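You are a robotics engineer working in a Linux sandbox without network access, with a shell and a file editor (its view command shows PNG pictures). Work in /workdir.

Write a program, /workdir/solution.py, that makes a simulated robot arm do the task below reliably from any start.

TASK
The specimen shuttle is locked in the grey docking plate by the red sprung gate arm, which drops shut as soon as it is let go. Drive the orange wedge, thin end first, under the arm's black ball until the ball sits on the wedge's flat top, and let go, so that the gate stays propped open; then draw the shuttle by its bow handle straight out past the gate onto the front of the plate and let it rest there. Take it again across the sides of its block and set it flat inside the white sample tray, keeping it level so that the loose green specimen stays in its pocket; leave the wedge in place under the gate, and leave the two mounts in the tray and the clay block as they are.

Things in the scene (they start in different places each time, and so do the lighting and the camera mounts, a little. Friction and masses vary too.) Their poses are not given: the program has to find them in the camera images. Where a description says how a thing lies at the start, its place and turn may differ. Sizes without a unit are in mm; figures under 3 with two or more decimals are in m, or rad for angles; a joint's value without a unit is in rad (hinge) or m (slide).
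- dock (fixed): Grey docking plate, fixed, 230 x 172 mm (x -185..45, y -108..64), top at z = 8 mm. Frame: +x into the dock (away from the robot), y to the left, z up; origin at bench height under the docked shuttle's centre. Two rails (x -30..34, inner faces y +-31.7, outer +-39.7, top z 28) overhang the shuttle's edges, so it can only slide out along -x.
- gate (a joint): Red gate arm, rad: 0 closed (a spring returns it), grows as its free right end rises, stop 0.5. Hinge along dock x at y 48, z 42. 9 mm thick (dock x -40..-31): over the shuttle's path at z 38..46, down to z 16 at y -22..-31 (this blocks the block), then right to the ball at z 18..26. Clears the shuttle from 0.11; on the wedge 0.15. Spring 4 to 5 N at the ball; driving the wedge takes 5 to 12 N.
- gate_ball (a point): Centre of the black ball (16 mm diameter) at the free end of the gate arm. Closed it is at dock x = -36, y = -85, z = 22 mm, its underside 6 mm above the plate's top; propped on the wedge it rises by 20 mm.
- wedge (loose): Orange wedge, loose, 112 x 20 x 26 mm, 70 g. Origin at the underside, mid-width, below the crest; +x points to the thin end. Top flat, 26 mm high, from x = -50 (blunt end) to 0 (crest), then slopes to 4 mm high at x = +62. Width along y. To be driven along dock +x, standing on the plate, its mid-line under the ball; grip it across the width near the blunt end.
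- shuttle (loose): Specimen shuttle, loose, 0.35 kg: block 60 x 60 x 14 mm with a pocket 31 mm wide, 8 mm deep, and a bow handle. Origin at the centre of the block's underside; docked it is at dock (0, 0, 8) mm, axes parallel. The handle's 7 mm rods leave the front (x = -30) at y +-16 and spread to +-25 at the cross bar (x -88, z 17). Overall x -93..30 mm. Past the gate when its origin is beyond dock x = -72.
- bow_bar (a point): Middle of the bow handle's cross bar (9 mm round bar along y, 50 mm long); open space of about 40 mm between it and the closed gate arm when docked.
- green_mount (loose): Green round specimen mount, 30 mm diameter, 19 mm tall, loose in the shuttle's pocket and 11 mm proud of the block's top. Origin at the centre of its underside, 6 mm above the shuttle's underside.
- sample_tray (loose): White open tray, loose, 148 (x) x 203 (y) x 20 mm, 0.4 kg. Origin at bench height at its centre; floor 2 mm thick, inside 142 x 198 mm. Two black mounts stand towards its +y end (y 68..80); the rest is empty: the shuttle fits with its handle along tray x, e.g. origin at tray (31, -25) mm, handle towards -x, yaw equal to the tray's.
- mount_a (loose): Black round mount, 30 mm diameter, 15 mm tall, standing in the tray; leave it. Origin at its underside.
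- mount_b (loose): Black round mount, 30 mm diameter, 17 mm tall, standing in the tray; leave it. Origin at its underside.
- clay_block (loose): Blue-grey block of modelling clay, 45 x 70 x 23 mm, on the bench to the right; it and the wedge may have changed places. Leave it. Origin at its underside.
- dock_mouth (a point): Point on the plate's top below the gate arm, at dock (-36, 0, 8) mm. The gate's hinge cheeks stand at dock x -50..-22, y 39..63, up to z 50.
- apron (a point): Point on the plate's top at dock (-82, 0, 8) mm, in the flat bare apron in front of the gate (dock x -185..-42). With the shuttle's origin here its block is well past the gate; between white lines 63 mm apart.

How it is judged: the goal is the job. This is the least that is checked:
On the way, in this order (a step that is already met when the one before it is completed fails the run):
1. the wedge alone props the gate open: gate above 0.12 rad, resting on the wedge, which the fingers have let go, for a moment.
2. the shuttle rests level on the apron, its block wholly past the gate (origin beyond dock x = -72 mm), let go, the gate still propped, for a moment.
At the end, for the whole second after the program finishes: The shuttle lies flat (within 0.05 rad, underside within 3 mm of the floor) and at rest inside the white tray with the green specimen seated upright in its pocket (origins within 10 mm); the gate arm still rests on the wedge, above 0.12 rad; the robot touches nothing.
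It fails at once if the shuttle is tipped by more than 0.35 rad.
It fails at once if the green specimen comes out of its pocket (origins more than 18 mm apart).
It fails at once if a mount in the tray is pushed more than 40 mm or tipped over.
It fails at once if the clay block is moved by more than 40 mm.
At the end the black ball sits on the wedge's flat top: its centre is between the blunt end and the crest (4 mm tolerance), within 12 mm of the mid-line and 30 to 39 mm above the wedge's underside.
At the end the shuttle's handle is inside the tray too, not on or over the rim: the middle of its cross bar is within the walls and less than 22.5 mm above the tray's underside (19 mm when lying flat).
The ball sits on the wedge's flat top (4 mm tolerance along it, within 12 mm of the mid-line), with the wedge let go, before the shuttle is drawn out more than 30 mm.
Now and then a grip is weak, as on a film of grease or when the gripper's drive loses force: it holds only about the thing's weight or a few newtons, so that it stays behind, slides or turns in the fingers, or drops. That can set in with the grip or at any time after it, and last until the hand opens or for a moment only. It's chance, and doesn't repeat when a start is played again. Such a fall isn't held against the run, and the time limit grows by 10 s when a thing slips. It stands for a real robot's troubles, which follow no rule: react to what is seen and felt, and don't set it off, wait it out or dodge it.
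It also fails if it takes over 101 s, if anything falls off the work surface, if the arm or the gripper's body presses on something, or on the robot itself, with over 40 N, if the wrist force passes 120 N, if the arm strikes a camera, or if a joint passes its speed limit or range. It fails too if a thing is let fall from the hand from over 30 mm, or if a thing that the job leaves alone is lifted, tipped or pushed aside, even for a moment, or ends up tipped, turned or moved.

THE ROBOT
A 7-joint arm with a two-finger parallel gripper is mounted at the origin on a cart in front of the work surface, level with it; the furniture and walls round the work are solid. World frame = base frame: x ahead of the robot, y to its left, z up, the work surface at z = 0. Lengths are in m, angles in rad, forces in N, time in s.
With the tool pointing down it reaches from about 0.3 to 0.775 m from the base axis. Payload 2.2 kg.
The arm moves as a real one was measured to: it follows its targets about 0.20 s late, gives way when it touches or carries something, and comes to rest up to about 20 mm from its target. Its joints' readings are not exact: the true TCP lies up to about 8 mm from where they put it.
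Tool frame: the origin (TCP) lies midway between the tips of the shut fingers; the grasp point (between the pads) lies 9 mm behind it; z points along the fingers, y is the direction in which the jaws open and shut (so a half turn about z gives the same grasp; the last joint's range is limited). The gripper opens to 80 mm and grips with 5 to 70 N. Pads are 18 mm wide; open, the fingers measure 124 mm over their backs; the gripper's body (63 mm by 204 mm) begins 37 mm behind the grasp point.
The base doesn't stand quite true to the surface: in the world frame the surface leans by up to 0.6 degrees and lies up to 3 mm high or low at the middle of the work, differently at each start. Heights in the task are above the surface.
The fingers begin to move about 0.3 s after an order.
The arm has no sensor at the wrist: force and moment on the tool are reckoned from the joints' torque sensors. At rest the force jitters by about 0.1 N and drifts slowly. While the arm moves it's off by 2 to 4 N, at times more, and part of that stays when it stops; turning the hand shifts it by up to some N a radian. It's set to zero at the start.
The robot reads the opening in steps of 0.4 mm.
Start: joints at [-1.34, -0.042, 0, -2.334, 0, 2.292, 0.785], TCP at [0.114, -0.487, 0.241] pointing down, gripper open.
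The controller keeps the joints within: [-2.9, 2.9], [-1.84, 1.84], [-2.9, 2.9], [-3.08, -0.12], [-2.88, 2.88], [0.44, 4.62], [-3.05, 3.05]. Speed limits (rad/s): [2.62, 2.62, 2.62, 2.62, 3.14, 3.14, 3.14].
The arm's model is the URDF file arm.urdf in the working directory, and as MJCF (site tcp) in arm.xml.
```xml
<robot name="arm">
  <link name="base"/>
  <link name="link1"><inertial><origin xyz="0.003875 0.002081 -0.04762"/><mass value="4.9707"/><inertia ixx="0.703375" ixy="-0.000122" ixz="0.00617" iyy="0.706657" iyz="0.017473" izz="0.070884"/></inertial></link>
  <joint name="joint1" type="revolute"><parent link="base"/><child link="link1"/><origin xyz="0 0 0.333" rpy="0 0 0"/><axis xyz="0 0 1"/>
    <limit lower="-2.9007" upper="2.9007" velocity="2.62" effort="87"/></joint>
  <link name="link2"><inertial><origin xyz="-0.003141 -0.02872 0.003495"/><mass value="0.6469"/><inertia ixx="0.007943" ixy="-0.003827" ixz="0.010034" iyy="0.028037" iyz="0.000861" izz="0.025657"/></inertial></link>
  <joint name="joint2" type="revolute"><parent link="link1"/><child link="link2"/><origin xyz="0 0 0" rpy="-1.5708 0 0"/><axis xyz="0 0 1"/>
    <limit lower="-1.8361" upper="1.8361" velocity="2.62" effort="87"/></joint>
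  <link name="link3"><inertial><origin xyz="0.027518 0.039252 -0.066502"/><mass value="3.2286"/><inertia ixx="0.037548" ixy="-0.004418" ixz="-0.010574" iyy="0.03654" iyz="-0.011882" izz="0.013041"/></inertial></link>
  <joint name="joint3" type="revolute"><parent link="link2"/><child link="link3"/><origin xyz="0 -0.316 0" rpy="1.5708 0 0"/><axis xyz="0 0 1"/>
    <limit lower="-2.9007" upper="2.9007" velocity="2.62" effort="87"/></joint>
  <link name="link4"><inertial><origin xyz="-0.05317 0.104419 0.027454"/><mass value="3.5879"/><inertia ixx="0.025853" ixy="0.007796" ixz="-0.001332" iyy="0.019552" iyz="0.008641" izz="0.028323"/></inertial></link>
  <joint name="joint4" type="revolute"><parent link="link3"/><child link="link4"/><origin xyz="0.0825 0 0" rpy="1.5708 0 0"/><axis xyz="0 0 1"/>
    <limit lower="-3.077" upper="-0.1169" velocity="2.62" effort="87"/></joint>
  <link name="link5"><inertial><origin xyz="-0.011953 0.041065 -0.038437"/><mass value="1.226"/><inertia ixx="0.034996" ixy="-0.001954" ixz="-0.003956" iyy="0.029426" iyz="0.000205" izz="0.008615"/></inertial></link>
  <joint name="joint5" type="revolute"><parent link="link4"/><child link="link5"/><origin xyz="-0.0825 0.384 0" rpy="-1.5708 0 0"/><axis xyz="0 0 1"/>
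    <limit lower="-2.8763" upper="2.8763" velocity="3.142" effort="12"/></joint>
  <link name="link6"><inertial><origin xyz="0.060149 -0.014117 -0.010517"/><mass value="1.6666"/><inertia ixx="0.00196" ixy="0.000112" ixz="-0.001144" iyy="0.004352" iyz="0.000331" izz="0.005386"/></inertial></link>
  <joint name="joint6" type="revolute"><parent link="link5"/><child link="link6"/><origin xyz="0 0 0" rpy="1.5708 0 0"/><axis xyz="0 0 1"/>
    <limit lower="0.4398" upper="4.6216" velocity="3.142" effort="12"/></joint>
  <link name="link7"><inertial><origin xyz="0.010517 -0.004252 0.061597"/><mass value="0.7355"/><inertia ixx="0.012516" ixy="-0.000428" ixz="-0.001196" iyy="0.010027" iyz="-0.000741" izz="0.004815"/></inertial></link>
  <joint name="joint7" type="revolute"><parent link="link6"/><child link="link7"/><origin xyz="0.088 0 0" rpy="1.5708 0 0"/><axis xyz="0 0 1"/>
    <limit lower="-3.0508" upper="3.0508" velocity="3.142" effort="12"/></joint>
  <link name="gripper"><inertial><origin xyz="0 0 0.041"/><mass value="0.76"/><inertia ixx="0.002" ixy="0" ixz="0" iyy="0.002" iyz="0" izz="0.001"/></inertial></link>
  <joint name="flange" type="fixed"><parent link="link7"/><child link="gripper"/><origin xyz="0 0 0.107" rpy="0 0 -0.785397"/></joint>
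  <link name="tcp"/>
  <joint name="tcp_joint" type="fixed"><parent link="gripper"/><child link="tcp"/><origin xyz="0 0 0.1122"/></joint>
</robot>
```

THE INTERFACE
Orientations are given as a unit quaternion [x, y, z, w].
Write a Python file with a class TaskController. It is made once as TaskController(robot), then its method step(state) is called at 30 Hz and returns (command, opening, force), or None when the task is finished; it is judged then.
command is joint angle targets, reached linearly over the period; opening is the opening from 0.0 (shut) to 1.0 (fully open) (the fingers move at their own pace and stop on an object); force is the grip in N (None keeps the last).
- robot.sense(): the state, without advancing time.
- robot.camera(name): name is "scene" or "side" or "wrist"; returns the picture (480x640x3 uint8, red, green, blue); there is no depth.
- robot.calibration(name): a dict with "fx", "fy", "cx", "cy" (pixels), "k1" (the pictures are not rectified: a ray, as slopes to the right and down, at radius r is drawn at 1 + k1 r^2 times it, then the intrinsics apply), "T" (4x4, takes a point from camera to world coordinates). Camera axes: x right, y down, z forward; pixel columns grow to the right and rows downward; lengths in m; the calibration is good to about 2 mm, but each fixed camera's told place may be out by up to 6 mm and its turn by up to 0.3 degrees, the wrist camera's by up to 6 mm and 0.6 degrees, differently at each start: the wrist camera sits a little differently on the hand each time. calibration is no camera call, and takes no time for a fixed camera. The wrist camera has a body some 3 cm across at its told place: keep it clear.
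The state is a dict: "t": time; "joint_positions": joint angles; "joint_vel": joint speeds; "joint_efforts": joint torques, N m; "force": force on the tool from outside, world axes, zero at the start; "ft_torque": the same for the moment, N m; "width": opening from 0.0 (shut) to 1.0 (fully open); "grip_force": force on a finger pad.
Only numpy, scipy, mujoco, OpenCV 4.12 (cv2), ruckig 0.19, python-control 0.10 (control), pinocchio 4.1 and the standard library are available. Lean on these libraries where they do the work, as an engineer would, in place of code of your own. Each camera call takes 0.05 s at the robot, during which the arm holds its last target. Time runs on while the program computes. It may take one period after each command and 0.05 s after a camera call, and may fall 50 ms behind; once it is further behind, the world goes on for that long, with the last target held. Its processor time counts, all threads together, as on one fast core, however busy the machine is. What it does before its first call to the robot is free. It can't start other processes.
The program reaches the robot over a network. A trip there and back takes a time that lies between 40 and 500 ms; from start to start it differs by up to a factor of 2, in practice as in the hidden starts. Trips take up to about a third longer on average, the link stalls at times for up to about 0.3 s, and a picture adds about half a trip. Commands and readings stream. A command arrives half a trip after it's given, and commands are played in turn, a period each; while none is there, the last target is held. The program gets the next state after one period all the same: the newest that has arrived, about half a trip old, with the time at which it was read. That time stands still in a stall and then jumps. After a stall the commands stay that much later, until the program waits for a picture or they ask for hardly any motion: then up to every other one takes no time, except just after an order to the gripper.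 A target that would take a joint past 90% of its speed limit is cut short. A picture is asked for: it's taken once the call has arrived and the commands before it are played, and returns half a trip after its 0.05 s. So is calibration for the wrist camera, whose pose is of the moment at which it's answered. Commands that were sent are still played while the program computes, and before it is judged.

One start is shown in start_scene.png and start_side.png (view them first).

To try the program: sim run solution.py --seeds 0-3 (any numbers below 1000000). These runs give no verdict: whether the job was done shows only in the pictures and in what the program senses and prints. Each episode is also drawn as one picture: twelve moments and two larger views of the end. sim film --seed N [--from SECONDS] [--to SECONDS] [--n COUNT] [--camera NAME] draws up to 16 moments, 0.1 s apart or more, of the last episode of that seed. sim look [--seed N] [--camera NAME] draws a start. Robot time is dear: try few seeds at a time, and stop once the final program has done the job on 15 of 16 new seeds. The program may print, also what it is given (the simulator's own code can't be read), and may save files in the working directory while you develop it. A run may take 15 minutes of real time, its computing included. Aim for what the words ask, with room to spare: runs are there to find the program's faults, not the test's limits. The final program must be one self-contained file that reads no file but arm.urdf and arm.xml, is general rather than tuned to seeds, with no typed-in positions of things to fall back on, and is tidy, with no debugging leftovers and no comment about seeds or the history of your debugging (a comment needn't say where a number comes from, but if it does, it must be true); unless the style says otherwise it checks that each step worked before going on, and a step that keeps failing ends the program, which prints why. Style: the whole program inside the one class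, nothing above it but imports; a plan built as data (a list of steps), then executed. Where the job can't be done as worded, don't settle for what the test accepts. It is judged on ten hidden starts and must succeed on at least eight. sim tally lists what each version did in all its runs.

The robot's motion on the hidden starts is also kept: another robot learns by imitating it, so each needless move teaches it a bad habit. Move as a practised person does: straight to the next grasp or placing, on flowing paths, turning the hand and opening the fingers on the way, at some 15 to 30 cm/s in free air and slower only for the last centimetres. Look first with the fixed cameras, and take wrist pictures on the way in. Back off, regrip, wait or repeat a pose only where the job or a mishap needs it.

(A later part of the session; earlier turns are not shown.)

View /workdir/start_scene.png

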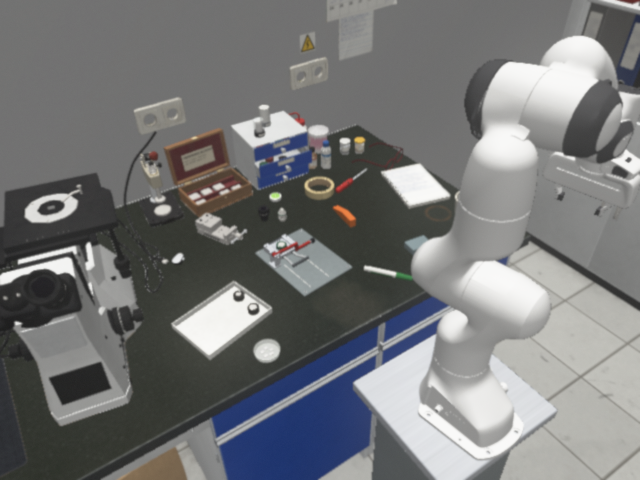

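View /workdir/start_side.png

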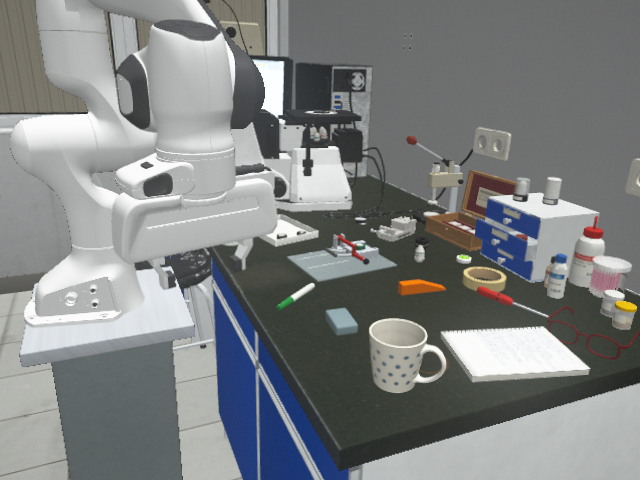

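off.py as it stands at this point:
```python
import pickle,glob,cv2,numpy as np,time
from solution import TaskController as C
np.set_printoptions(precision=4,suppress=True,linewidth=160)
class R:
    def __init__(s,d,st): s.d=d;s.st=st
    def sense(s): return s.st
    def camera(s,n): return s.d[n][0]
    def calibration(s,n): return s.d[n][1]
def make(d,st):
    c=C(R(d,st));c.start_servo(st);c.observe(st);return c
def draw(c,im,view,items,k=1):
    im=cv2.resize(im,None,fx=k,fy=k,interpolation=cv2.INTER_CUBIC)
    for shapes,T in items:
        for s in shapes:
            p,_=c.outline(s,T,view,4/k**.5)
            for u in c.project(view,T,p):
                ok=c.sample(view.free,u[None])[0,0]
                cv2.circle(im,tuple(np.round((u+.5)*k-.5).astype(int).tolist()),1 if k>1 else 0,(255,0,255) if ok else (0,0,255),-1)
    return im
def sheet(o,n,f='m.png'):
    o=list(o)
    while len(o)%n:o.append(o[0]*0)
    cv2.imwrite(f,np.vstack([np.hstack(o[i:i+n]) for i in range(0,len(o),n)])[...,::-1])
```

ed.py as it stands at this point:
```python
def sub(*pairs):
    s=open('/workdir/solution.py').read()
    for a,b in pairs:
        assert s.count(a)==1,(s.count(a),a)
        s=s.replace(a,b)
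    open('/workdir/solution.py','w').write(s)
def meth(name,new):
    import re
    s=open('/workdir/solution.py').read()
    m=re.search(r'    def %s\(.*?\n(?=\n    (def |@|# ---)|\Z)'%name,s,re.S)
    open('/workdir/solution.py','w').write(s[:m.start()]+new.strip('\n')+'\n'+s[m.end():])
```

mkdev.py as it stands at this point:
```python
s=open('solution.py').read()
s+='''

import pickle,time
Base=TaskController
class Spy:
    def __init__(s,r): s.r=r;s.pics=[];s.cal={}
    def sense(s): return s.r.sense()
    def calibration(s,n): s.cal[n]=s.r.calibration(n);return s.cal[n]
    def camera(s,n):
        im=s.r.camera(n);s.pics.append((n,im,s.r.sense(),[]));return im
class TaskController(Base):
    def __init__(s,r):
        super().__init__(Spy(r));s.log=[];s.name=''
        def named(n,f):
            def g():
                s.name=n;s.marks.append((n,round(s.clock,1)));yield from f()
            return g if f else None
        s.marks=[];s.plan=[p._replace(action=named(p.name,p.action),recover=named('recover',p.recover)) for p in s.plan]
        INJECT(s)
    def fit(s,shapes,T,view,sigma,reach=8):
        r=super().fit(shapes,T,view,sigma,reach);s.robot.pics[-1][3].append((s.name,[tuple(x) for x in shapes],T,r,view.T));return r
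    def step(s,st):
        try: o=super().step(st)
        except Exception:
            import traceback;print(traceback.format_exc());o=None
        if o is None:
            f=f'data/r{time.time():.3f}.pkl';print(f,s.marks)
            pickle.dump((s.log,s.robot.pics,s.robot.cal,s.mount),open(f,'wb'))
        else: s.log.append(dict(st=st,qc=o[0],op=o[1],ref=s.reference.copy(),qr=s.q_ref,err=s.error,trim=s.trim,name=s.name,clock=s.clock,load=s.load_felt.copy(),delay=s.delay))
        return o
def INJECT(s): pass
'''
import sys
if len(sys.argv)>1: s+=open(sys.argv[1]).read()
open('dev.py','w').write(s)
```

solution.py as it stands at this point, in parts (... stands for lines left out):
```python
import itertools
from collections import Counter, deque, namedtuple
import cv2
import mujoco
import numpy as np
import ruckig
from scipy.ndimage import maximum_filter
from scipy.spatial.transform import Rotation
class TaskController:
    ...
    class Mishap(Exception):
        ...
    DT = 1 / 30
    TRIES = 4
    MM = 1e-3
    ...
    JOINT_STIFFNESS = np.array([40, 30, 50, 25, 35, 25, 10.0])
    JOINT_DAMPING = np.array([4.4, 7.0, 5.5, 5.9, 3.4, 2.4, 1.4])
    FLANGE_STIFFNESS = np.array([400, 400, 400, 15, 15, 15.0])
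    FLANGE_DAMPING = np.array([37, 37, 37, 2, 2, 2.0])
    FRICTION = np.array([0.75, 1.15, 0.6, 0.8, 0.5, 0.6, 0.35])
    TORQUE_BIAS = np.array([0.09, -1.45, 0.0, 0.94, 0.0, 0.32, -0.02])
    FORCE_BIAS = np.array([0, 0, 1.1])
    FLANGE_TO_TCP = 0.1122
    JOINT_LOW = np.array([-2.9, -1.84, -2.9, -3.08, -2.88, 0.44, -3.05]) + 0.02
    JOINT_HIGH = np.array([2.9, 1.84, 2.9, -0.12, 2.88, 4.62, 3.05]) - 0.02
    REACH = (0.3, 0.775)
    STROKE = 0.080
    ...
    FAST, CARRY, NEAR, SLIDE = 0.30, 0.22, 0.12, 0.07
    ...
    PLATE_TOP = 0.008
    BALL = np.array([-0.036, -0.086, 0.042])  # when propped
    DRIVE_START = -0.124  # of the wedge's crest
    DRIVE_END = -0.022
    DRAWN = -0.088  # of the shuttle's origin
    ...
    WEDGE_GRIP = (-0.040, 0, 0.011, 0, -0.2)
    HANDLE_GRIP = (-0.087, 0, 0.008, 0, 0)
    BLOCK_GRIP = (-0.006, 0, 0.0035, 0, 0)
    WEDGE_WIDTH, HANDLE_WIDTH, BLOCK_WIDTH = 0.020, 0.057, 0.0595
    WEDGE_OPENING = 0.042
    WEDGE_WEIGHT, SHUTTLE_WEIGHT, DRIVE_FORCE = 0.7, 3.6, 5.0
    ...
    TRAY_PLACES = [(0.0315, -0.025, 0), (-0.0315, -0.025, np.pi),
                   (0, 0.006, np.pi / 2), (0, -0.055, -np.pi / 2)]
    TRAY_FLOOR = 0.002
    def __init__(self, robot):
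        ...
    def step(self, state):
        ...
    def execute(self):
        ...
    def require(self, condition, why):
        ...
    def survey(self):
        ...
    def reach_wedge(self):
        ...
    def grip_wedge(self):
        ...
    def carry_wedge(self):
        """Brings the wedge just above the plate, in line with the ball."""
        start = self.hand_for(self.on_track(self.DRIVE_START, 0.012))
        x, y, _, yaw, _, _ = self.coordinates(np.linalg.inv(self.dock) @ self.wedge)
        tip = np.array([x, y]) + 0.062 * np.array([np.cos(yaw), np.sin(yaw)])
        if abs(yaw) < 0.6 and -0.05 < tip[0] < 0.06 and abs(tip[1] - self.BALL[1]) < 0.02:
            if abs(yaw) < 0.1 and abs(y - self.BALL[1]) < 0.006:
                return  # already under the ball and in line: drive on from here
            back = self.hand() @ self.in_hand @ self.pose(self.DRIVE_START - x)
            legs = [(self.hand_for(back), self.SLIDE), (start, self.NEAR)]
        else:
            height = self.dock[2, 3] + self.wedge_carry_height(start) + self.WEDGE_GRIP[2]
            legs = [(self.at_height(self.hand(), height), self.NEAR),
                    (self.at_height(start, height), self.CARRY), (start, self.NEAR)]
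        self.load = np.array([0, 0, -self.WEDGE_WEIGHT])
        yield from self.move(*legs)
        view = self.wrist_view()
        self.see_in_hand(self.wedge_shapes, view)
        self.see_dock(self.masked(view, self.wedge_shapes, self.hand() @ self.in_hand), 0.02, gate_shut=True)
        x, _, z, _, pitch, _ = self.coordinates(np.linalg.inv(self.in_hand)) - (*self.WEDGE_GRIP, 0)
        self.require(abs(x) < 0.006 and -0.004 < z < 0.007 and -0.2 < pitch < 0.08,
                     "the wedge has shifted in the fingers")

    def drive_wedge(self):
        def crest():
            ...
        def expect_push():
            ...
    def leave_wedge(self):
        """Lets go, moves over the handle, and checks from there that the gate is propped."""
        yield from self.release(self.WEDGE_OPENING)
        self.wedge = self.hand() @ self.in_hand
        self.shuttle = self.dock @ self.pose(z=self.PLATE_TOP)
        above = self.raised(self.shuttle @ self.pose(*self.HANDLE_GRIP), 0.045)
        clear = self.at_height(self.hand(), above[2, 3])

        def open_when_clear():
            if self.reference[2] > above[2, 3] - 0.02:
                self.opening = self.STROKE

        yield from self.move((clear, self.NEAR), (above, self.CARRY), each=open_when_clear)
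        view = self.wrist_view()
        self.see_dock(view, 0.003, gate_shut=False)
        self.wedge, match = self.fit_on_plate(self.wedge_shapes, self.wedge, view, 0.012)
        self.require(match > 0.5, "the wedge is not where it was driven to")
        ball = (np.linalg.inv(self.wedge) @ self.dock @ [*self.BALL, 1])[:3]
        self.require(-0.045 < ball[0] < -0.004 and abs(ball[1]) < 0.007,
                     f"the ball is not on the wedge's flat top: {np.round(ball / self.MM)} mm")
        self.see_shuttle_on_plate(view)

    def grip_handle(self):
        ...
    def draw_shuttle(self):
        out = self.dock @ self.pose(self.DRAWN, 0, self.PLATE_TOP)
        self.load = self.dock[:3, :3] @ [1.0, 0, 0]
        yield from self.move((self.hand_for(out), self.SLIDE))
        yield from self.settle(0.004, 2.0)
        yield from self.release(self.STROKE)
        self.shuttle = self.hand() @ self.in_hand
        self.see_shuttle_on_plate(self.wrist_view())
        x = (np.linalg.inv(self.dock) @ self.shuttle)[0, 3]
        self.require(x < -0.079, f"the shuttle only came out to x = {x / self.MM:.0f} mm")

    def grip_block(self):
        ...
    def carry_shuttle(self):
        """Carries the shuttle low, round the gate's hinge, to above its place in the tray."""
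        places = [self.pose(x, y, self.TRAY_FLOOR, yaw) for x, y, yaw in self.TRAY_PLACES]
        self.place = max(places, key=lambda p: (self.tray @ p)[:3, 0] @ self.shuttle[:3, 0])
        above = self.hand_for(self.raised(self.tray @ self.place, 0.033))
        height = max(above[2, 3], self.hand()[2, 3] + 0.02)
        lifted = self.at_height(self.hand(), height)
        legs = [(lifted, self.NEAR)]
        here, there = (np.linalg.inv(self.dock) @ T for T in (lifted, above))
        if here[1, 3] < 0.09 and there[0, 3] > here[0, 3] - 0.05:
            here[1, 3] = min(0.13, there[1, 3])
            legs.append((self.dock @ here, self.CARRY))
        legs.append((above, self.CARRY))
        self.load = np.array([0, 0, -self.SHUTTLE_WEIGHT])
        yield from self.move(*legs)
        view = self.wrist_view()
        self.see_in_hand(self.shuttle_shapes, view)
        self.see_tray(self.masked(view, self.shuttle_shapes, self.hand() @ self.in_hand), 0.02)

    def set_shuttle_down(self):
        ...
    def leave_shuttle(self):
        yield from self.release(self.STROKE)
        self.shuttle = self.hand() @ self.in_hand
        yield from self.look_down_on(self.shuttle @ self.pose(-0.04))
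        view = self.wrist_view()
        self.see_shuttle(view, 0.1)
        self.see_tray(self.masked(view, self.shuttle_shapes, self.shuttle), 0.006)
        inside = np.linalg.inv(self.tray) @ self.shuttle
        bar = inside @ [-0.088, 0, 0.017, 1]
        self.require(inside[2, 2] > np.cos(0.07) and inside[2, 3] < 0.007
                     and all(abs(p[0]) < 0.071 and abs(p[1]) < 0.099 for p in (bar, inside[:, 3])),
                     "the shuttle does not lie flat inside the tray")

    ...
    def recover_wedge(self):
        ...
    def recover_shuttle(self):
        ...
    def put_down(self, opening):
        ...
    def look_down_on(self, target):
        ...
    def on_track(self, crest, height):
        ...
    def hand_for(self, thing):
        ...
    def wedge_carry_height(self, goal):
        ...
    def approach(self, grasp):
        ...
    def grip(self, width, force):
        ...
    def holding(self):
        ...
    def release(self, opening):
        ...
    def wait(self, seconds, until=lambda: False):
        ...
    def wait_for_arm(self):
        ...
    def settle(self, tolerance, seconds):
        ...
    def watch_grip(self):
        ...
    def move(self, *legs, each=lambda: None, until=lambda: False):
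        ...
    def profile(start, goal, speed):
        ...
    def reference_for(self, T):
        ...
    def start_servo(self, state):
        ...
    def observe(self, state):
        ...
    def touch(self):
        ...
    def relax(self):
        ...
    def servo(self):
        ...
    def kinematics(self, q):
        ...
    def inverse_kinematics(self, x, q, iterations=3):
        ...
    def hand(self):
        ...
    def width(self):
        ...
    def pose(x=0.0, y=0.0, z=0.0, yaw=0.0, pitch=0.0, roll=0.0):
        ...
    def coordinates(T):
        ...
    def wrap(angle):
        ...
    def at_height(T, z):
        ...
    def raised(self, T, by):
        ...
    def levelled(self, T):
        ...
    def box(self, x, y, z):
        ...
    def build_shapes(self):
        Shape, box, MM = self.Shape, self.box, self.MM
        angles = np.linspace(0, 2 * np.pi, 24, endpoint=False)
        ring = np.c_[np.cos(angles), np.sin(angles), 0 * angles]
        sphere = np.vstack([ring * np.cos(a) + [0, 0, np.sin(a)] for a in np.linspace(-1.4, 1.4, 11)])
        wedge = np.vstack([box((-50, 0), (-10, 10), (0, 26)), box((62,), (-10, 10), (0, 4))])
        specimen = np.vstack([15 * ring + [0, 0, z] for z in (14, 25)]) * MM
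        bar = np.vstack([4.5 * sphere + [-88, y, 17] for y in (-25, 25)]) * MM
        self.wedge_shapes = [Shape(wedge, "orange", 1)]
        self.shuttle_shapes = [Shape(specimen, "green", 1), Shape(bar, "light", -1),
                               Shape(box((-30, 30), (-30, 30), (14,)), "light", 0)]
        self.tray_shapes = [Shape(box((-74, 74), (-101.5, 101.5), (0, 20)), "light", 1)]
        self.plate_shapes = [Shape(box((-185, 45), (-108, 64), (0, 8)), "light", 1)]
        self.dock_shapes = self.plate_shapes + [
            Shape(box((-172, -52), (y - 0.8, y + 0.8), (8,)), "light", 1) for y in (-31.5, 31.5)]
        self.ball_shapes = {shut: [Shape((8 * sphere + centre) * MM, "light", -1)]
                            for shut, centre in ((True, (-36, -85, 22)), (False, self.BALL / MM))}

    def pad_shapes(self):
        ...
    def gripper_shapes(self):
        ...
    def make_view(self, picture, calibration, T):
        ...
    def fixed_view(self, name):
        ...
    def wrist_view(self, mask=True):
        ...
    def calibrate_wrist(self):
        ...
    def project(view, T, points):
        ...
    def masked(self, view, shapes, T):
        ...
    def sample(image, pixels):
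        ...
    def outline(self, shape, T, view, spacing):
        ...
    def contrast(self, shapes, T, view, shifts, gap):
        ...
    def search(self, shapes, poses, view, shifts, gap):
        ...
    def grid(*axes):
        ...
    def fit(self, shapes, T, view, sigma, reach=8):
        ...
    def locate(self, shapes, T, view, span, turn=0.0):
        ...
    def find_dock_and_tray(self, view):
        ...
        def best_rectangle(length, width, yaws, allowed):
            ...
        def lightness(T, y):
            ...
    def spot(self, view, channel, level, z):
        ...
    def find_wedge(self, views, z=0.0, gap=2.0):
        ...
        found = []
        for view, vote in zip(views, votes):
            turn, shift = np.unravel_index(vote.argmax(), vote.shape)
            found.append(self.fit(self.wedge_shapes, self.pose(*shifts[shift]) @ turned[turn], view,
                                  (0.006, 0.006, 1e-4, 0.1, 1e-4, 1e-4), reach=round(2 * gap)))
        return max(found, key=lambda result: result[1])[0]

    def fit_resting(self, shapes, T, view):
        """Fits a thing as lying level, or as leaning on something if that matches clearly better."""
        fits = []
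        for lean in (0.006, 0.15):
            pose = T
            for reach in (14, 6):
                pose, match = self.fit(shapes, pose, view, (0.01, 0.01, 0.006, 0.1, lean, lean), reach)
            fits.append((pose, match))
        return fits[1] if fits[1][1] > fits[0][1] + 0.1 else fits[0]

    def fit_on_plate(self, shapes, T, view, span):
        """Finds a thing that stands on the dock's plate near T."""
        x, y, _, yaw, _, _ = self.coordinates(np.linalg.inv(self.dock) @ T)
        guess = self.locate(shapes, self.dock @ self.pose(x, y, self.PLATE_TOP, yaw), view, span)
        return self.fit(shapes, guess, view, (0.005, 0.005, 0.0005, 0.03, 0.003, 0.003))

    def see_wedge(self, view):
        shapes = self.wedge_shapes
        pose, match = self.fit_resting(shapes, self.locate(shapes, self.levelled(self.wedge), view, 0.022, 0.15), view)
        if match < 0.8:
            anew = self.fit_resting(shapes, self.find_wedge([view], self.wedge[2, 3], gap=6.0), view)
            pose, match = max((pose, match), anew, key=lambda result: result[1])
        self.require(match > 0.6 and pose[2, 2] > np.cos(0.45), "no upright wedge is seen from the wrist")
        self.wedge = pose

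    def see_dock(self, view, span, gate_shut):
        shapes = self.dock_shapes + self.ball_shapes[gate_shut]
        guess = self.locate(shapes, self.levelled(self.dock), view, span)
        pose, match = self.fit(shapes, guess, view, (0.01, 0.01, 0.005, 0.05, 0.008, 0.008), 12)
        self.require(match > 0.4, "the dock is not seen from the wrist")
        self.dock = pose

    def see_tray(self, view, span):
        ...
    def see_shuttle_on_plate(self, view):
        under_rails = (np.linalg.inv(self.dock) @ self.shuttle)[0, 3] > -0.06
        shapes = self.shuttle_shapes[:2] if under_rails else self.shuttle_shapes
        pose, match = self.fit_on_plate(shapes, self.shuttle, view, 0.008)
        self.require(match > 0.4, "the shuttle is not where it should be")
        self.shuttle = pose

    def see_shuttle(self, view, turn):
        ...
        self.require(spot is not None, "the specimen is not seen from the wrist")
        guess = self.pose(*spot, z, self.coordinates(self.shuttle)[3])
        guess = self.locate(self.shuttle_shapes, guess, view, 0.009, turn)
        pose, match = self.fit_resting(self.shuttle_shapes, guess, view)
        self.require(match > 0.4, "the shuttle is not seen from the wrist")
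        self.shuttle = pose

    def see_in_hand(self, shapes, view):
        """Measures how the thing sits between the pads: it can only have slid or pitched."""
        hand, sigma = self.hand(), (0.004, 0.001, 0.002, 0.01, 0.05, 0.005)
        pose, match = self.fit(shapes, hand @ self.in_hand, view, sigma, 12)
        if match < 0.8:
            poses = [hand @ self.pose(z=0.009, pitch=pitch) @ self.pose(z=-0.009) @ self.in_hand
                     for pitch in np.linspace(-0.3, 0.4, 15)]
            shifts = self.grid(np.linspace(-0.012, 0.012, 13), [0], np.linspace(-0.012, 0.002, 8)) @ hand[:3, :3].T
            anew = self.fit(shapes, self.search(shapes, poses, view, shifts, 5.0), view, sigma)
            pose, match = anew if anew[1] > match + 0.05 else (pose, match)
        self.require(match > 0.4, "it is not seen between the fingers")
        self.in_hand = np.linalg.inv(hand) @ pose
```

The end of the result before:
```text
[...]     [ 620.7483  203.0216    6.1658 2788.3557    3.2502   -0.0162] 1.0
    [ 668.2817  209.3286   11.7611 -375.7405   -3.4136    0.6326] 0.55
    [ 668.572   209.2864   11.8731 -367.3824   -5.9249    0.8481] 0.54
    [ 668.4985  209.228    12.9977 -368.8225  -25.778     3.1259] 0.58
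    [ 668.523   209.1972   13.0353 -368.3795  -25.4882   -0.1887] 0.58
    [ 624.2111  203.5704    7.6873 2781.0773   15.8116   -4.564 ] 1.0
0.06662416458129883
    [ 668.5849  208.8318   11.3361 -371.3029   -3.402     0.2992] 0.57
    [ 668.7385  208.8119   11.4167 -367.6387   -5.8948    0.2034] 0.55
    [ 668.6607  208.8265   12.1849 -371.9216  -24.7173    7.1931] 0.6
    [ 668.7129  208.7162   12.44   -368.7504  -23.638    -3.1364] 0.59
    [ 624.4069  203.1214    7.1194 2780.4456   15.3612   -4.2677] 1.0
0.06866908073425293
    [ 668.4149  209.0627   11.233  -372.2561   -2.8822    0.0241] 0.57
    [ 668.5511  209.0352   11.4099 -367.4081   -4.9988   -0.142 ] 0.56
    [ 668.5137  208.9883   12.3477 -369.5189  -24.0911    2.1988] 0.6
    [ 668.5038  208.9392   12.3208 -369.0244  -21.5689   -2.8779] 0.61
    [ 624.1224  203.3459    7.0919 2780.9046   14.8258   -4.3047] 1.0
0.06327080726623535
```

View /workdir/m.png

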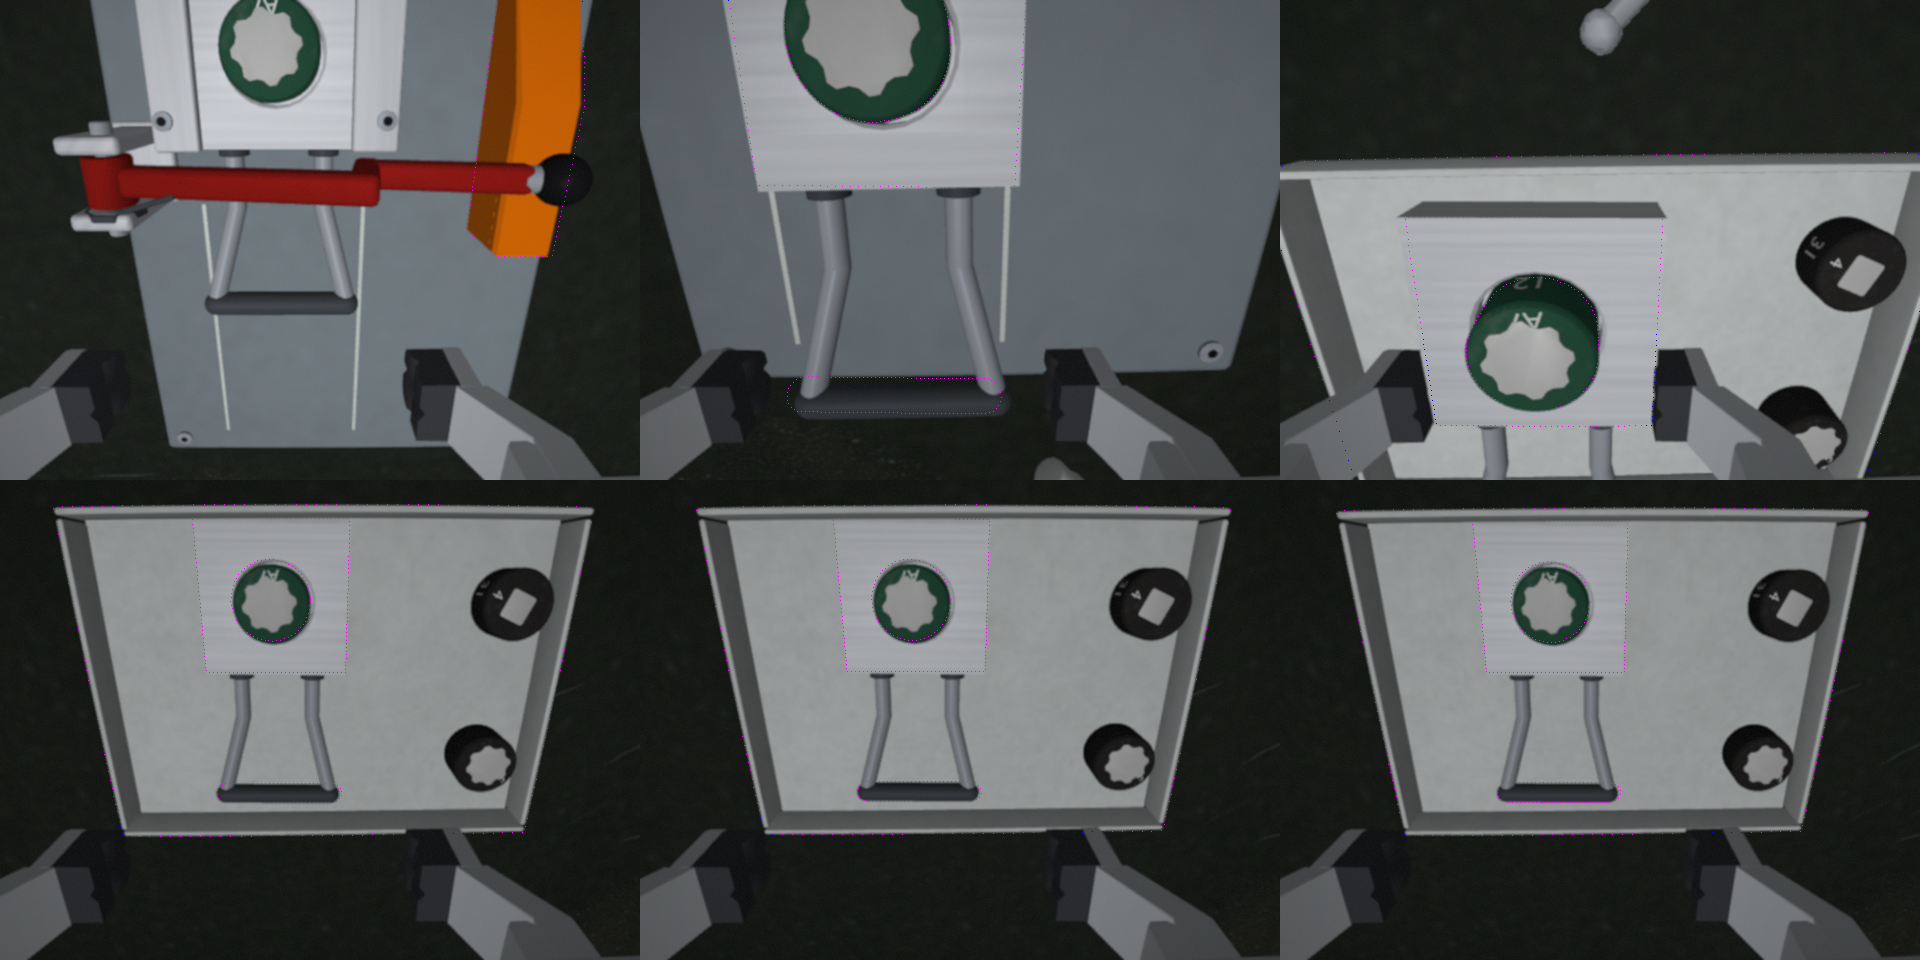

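```bash
cd /workdir; cat > t6.py <<'E'
from off import *
log,pics,cal,mount=pickle.load(open(sorted(glob.glob('data/r*'))[0],'rb'))
d={};c=make(d,pics[0][2]);c.lens=cal['wrist'];c.mount=mount
def V(i):
    d['wrist']=(pics[i][1],);c.robot.st=pics[i][2];return c.wrist_view()
a=np.linspace(0,2*np.pi,24,endpoint=False);ring=np.c_[np.cos(a),np.sin(a),0*a]
sph=np.vstack([ring[::3]*np.cos(b)+[0,0,np.sin(b)] for b in np.linspace(-np.pi/2,np.pi/2,5)])
for r in(0,.5,1,1.5,2):
    P=np.vstack([c.box((-50+r,-.17*r),(-10+r,10-r),(r,26-r)),c.box((62-r,),(-10+r,10-r),(r,4-.7*r))]);P=(P[:,None]+sph*r*1e-3).reshape(-1,3)
    print(r,[(lambda x:(c.coordinates(x[0])[2:]*1e3).round(1).tolist()+[round(float(x[1]),2)])(c.fit([c.Shape(P,'orange',1)],pics[i][3][k][3][0],V(i),(.01,.01,.01,.1,.02,.003),6)) for i,k in((3,0),(4,0),(5,1))])
o=[]
for i,T in((6,c.pose(.5797,-.0542,.014,-.125,-.01,-.005)),(7,c.pose(.6608,.2094,.039,-.367)),(8,c.pose(.6685,.2093,.0095,-.367))):
    v=V(i)
    for name,sh in(('block',c.shuttle_shapes[2:]),('bar',c.shuttle_shapes[1:2]),('spec',c.shuttle_shapes[:1])):
        T2=c.locate(sh,T,v,.004);x=c.fit(sh,T2,v,(.01,.01,.01,.02,.02 if name=='block' else .001,.001),10);print(i,name,(c.coordinates(np.linalg.inv(T)@x[0])*1e3).round(1),round(x[1],2))
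    o.append(cv2.resize((255*(pics[i][1]/255)**.7).astype(np.uint8)[:,60:420],None,fx=1.8,fy=1.8))
sheet(o,3)
E
python t6.py
```

View /workdir/m.png

```text
0 [[6.3, -327.1, -13.6, 2.6, 0.99], [20.5, -125.5, 26.7, 4.5, 0.92], [9.9, -112.9, -25.6, -4.1, 0.79]]
0.5 [[6.8, -327.0, -12.0, 2.5, 0.99], [21.3, -125.9, 26.0, 4.5, 1.0], [11.4, -112.1, -25.5, -4.0, 0.8]]
1 [[7.3, -326.4, -10.1, 2.4, 1.0], [21.8, -125.9, 26.3, 4.3, 1.0], [12.9, -111.5, -24.1, -4.0, 0.83]]
1.5 [[7.9, -326.2, -8.3, 2.3, 1.0], [22.3, -125.5, 26.5, 4.1, 1.0], [14.5, -111.8, -22.9, -4.0, 0.82]]
2 [[8.5, -325.8, -6.9, 2.3, 1.0], [22.6, -125.1, 26.6, 3.8, 1.0], [16.0, -111.7, -21.6, -4.0, 0.81]]
6 block [-0.3  0.   0.2 23.7 -2.9  0. ] 1.0
6 bar [-24.7   5.6 -32.   19.6  -0.    0. ] 0.91
6 spec [-0.2  0.1 -2.2 -0.3 -0.   0. ] 1.0
7 block [ 1.7 -0.6 -0.5 -3.3 -0.1 -0. ] 0.5
7 bar [-2.3 -5.2  0.  -0.   0.   0. ] 0.0
7 spec [ 1.9 -0.2 -1.8 -0.3  0.   0. ] 1.0
8 block [ 4.8  0.1  2.1  2.1 -0.3 -0. ] 0.48
8 bar [-3.1  1.1 -2.9 -1.5 -0.   0. ] 0.91
8 spec [-1.8  0.3 -3.2 -0.7 -0.   0. ] 1.0
```

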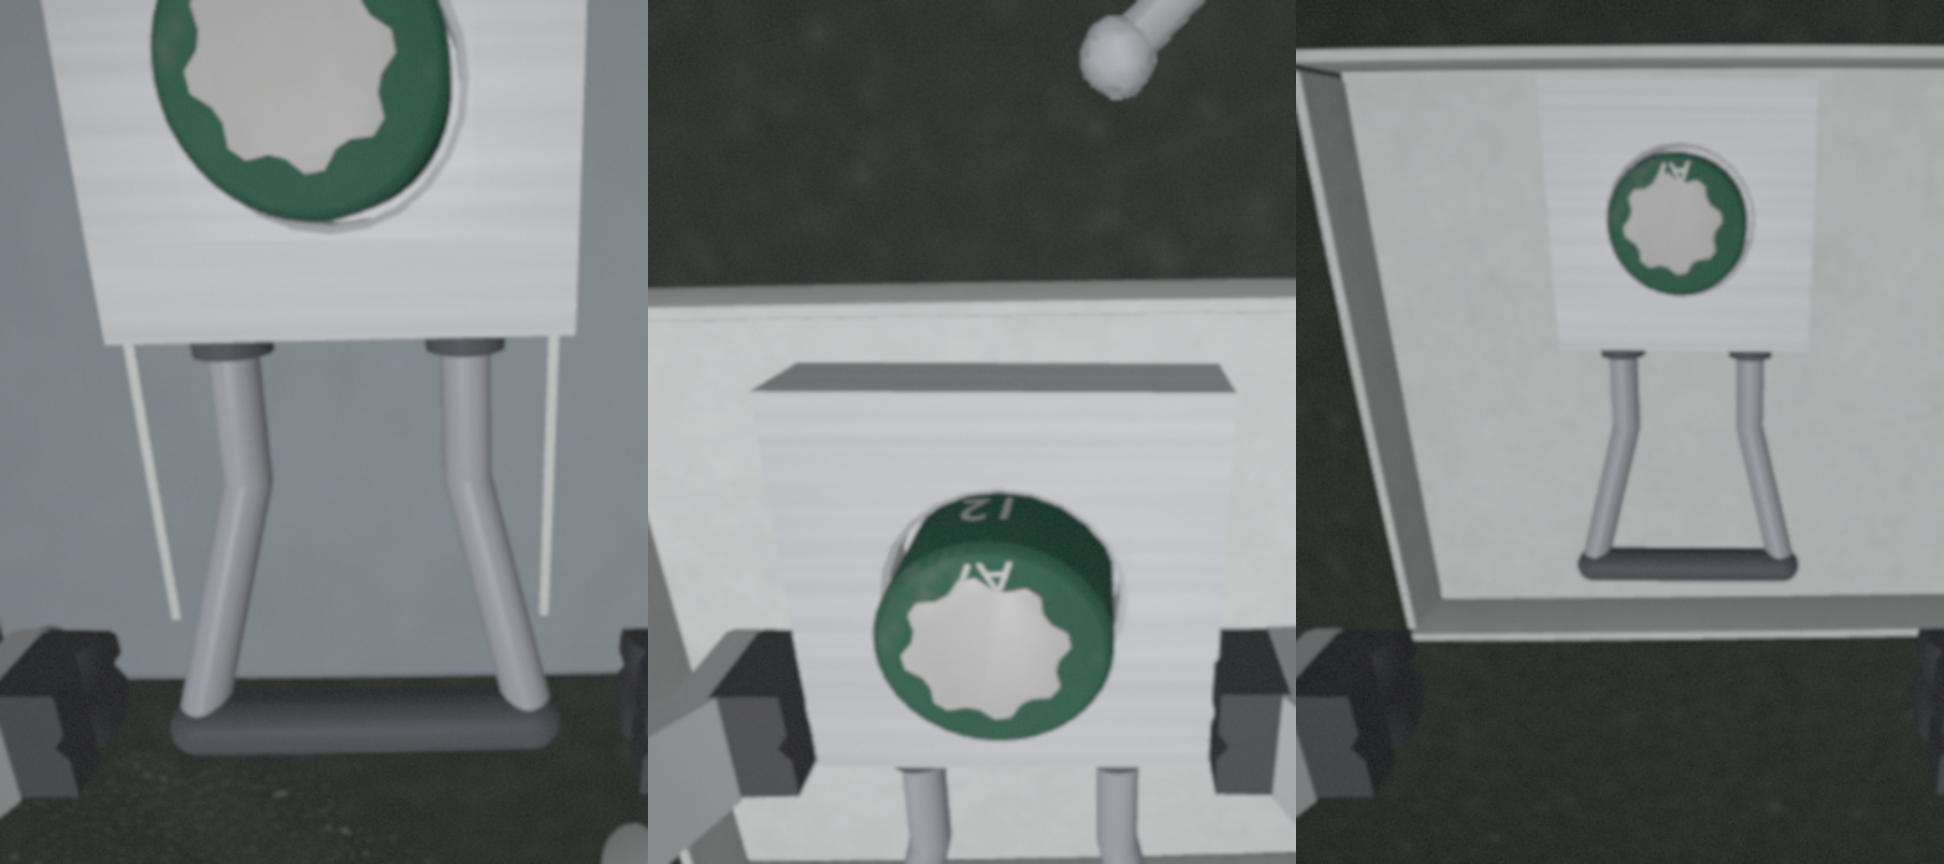

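```bash
cd /workdir; python - <<'E'
from ed import *
sub(("""        wedge = np.vstack([box((-50, 0), (-10, 10), (0, 26)), box((62,), (-10, 10), (0, 4))])
        specimen = np.vstack([15 * ring + [0, 0, z] for z in (14, 25)]) * MM
""","""        # The wedge and the specimen look a little smaller than their sizes: their edges are rounded.
        wedge = np.vstack([box((-49.8, 0), (-9.8, 9.8), (0.3, 25.7)), box((61.8,), (-9.8, 9.8), (0.3, 3.8))])
        specimen = np.vstack([14.7 * ring + [0, 0, z] for z in (14, 24.5)]) * MM
"""),
("""        self.shuttle_shapes = [Shape(specimen, "green", 1), Shape(bar, "light", -1),
""","""        self.shuttle_shapes = [Shape(bar, "light", -1), Shape(specimen, "green", 1),
"""),
("""        under_rails = (np.linalg.inv(self.dock) @ self.shuttle)[0, 3] > -0.06
        shapes = self.shuttle_shapes[:2] if under_rails else self.shuttle_shapes
""","""        \"\"\"In the dock the rails hide the block's edges; drawn out, the bar is lost against the bench.\"\"\"
        under_rails = (np.linalg.inv(self.dock) @ self.shuttle)[0, 3] > -0.06
        shapes = self.shuttle_shapes[:2] if under_rails else self.shuttle_shapes[1:]
"""),
("self.require(match > 0.5, \"the wedge is not where","self.require(match > 0.35, \"the wedge is not where"),
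)
meth('fit_resting','''
    def fit_resting(self, shapes, T, view, height_spread):
        """Fits a thing as lying level, or as leaning on something if that matches clearly better."""
        level = self.fit(shapes, T, view, (0.01, 0.01, height_spread, 0.1, 0.006, 0.006), 12)
        leaning = (T, 0.0)
        for reach in (16, 8):
            leaning = self.fit(shapes, leaning[0], view, (0.01, 0.01, 0.008, 0.1, 0.15, 0.15), reach)
        return leaning if leaning[1] > level[1] + 0.15 else level
''')
meth('see_wedge','''
    def see_wedge(self, view):
        shapes = self.wedge_shapes
        guess = self.locate(shapes, self.levelled(self.wedge), view, 0.022, 0.15)
        pose, match = self.fit_resting(shapes, guess, view, 0.006)
        if match < 0.8:
            anew = self.fit_resting(shapes, self.find_wedge([view], self.wedge[2, 3], gap=6.0), view, 0.006)
            pose, match = max((pose, match), anew, key=lambda result: result[1])
        self.require(match > 0.6 and pose[2, 2] > np.cos(0.45), "no upright wedge is seen from the wrist")
        self.wedge = pose
''')
meth('see_shuttle','''
    def support_height(self, x, y):
        """The height of whatever is under a point: the plate, the tray's floor or the bench."""
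        dock, tray = (np.linalg.inv(T) @ [x, y, T[2, 3], 1] for T in (self.dock, self.tray))
        if -0.185 < dock[0] < 0.045 and -0.108 < dock[1] < 0.064:
            return self.dock[2, 3] + self.PLATE_TOP
        if abs(tray[0]) < 0.074 and abs(tray[1]) < 0.1015:
            return self.tray[2, 3] + self.TRAY_FLOOR
        return self.dock[2, 3]

    def see_shuttle(self, view, turn):
        """Finds the shuttle by its green specimen, within turn (rad) of its last heading."""
        spot = self.spot(view, "green", 0.25, self.shuttle[2, 3] + 0.022)
        self.require(spot is not None, "the specimen is not seen from the wrist")
        guess = self.pose(*spot, self.support_height(*spot), self.coordinates(self.shuttle)[3])
        guess = self.locate(self.shuttle_shapes, guess, view, 0.009, turn)
        pose, match = self.fit_resting(self.shuttle_shapes, guess, view, 0.001)
        self.require(match > 0.35, "the shuttle is not seen from the wrist")
        self.shuttle = pose
''')
meth('see_in_hand','''
    def see_in_hand(self, shapes, view):
        """Measures how the thing sits between the pads: as taken, unless it has clearly slid or pitched."""
        hand = self.hand()
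        pose, match = self.fit(shapes, hand @ self.in_hand, view, (0.002, 0.001, 0.0007, 0.01, 0.004, 0.004), 10)
        if match < 0.9:
            poses = [hand @ self.pose(z=0.009, pitch=pitch) @ self.pose(z=-0.009) @ self.in_hand
                     for pitch in np.linspace(-0.3, 0.4, 15)]
            shifts = self.grid(np.linspace(-0.012, 0.012, 13), [0], np.linspace(-0.012, 0.002, 8)) @ hand[:3, :3].T
            for guess in (pose, self.search(shapes, poses, view, shifts, 5.0)):
                anew = self.fit(shapes, guess, view, (0.004, 0.001, 0.003, 0.01, 0.06, 0.004))
                pose, match = anew if anew[1] > match + 0.1 else (pose, match)
        self.require(match > 0.35, "it is not seen between the fingers")
        self.in_hand = np.linalg.inv(hand) @ pose
''')
sub(("""        self.require(inside[2, 2] > np.cos(0.07) and inside[2, 3] < 0.007
                     and all(""","""        self.require(inside[2, 2] > np.cos(0.07) and inside[2, 3] < 0.008
                     and all("""),
("""        self.see_shuttle(view, 0.1)
        self.see_tray(self.masked(view, self.shuttle_shapes, self.shuttle), 0.006)
""","""        self.see_tray(self.masked(view, self.shuttle_shapes, self.shuttle), 0.006)
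        self.see_shuttle(view, 0.1)
"""))
s=open('mkdev.py').read()
s=s.replace("print(f,s.marks)","print(f,' '.join(f'{n}@{t}' for n,t in s.marks));REPORT(s)")
s=s.replace("def INJECT(s): pass","""def INJECT(s): pass
def REPORT(s):
    I=np.linalg.inv
    try:
        print('ball in wedge',(I(s.wedge)@s.dock@[*s.BALL,1])[:3].round(4)*1e3,'shuttle vs place',(s.coordinates(I(s.tray@s.place)@s.shuttle)*1e3).round(1))
    except Exception: pass
    g=[(round(l['st']['t'],1),l['name'],round(l['st']['grip_force'],1)) for l in s.log if l['name'] in('carry wedge','drive wedge','draw shuttle','carry shuttle','set shuttle down') and l['st']['grip_force']<20 and l['st']['width']*.08>l['op']*.08+.005]
    if g: print('weak',g[0],g[-1])
    print('max err',{n:round(max(np.linalg.norm(l['err']) for l in s.log if l['name']==n)*1e3,1) for n in dict(s.marks) if any(l['name']==n for l in s.log)}.values())""").replace("round(max(","round(float(max(").replace("==n)*1e3,1)","==n))*1e3,1)")
open('mkdev.py','w').write(s)
E
python mkdev.py; sim run dev.py --seeds 1-4
```

```text
seed 1: ran (26.02 s, 0.42 s of it while the program computed)
  peaks (forces smoothed over 0.04 s; joint_speed as a share of its limit): {'wrist_N': 8.62, 'joint_speed': 0.67}
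  printed:
    Done at 24.6 s.
    data/r1799221347.563.pkl survey@0.0 reach wedge@1.2 grip wedge@3.8 carry wedge@5.7 drive wedge@8.2 leave wedge@10.3 grip handle@12.5 draw shuttle@14.2 grip block@16.7 carry shuttle@18.5 set shuttle down@21.2 leave shuttle@22.4
    ball in wedge [-21.8  -1.4  34.2] shuttle vs place [-0.5 -6.9  0.5 -0.1  3.7  4.3]
    max err dict_values([0.0, 3.5, 1.5, 4.1, 4.6, 3.8, 1.5, 2.2, 2.2, 3.7, 2.1, 2.3])
seed 2: ran (25.69 s, 0.4 s of it while the program computed)
  peaks (forces smoothed over 0.04 s; joint_speed as a share of its limit): {'wrist_N': 8.73, 'joint_speed': 0.4}
  printed:
    Done at 24.2 s.
    data/r1799221346.648.pkl survey@0.0 reach wedge@1.1 grip wedge@4.0 carry wedge@5.9 drive wedge@8.3 leave wedge@10.4 grip handle@12.7 draw shuttle@14.3 grip block@16.7 carry shuttle@18.6 set shuttle down@20.9 leave shuttle@22.1
    ball in wedge [-18.6  -2.8  34.2] shuttle vs place [ 0.9  0.2  0.9 -0.5  5.7 -0.7]
    max err dict_values([0.0, 3.6, 1.7, 3.4, 2.9, 3.4, 1.2, 1.8, 2.3, 6.2, 3.4, 2.3])
seed 3: ran (31.89 s, 0.24 s of it while the program computed)
  peaks (forces smoothed over 0.04 s; joint_speed as a share of its limit): {'wrist_N': 38.29, 'joint_speed': 0.57}
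  printed:
    14.4 s, leave wedge: the shuttle is not where it should be
    19.1 s, grip wedge: the fingers closed to 25.1 mm
    22.9 s, grip wedge: the fingers are blocked
    26.7 s, grip wedge: the fingers are blocked
    30.4 s, grip wedge: the fingers are blocked
    Giving up: 'grip wedge' failed 4 times.
    data/r1799221351.768.pkl survey@0.0 reach wedge@1.4 grip wedge@4.4 carry wedge@6.4 drive wedge@9.9 leave wedge@12.1 recover@14.4 grip wedge@16.2 recover@19.1 grip wedge@20.6 recover@22.9 grip wedge@24.4 recover@26.7 grip wedge@28.1
    max err dict_values([0.0, 3.3, 28.4, 3.0, 4.7, 5.1, 24.2])
seed 4: ran (27.77 s, 0.41 s of it while the program computed)
  peaks (forces smoothed over 0.04 s; joint_speed as a share of its limit): {'wrist_N': 9.42, 'joint_speed': 0.65}
  printed:
    Done at 26.3 s.
    data/r1799221349.899.pkl survey@0.0 reach wedge@1.6 grip wedge@3.9 carry wedge@5.9 drive wedge@8.7 leave wedge@10.9 grip handle@13.2 draw shuttle@15.0 grip block@17.7 carry shuttle@19.6 set shuttle down@22.2 leave shuttle@23.8
    ball in wedge [-14.9  -1.4  34.3] shuttle vs place [-0.2  0.1  0.3  8.1  7.1  2.6]
    max err dict_values([0.0, 3.0, 1.5, 4.9, 3.4, 3.6, 1.7, 2.1, 2.9, 2.5, 3.1, 2.9])
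seed 1 drawn, picture: /workdir/pics/film_19_1.png
seed 2 drawn, picture: /workdir/pics/film_19_2.png
seed 3 drawn, picture: /workdir/pics/film_19_3.png
seed 4 drawn, picture: /workdir/pics/film_19_4.png
4 run
```

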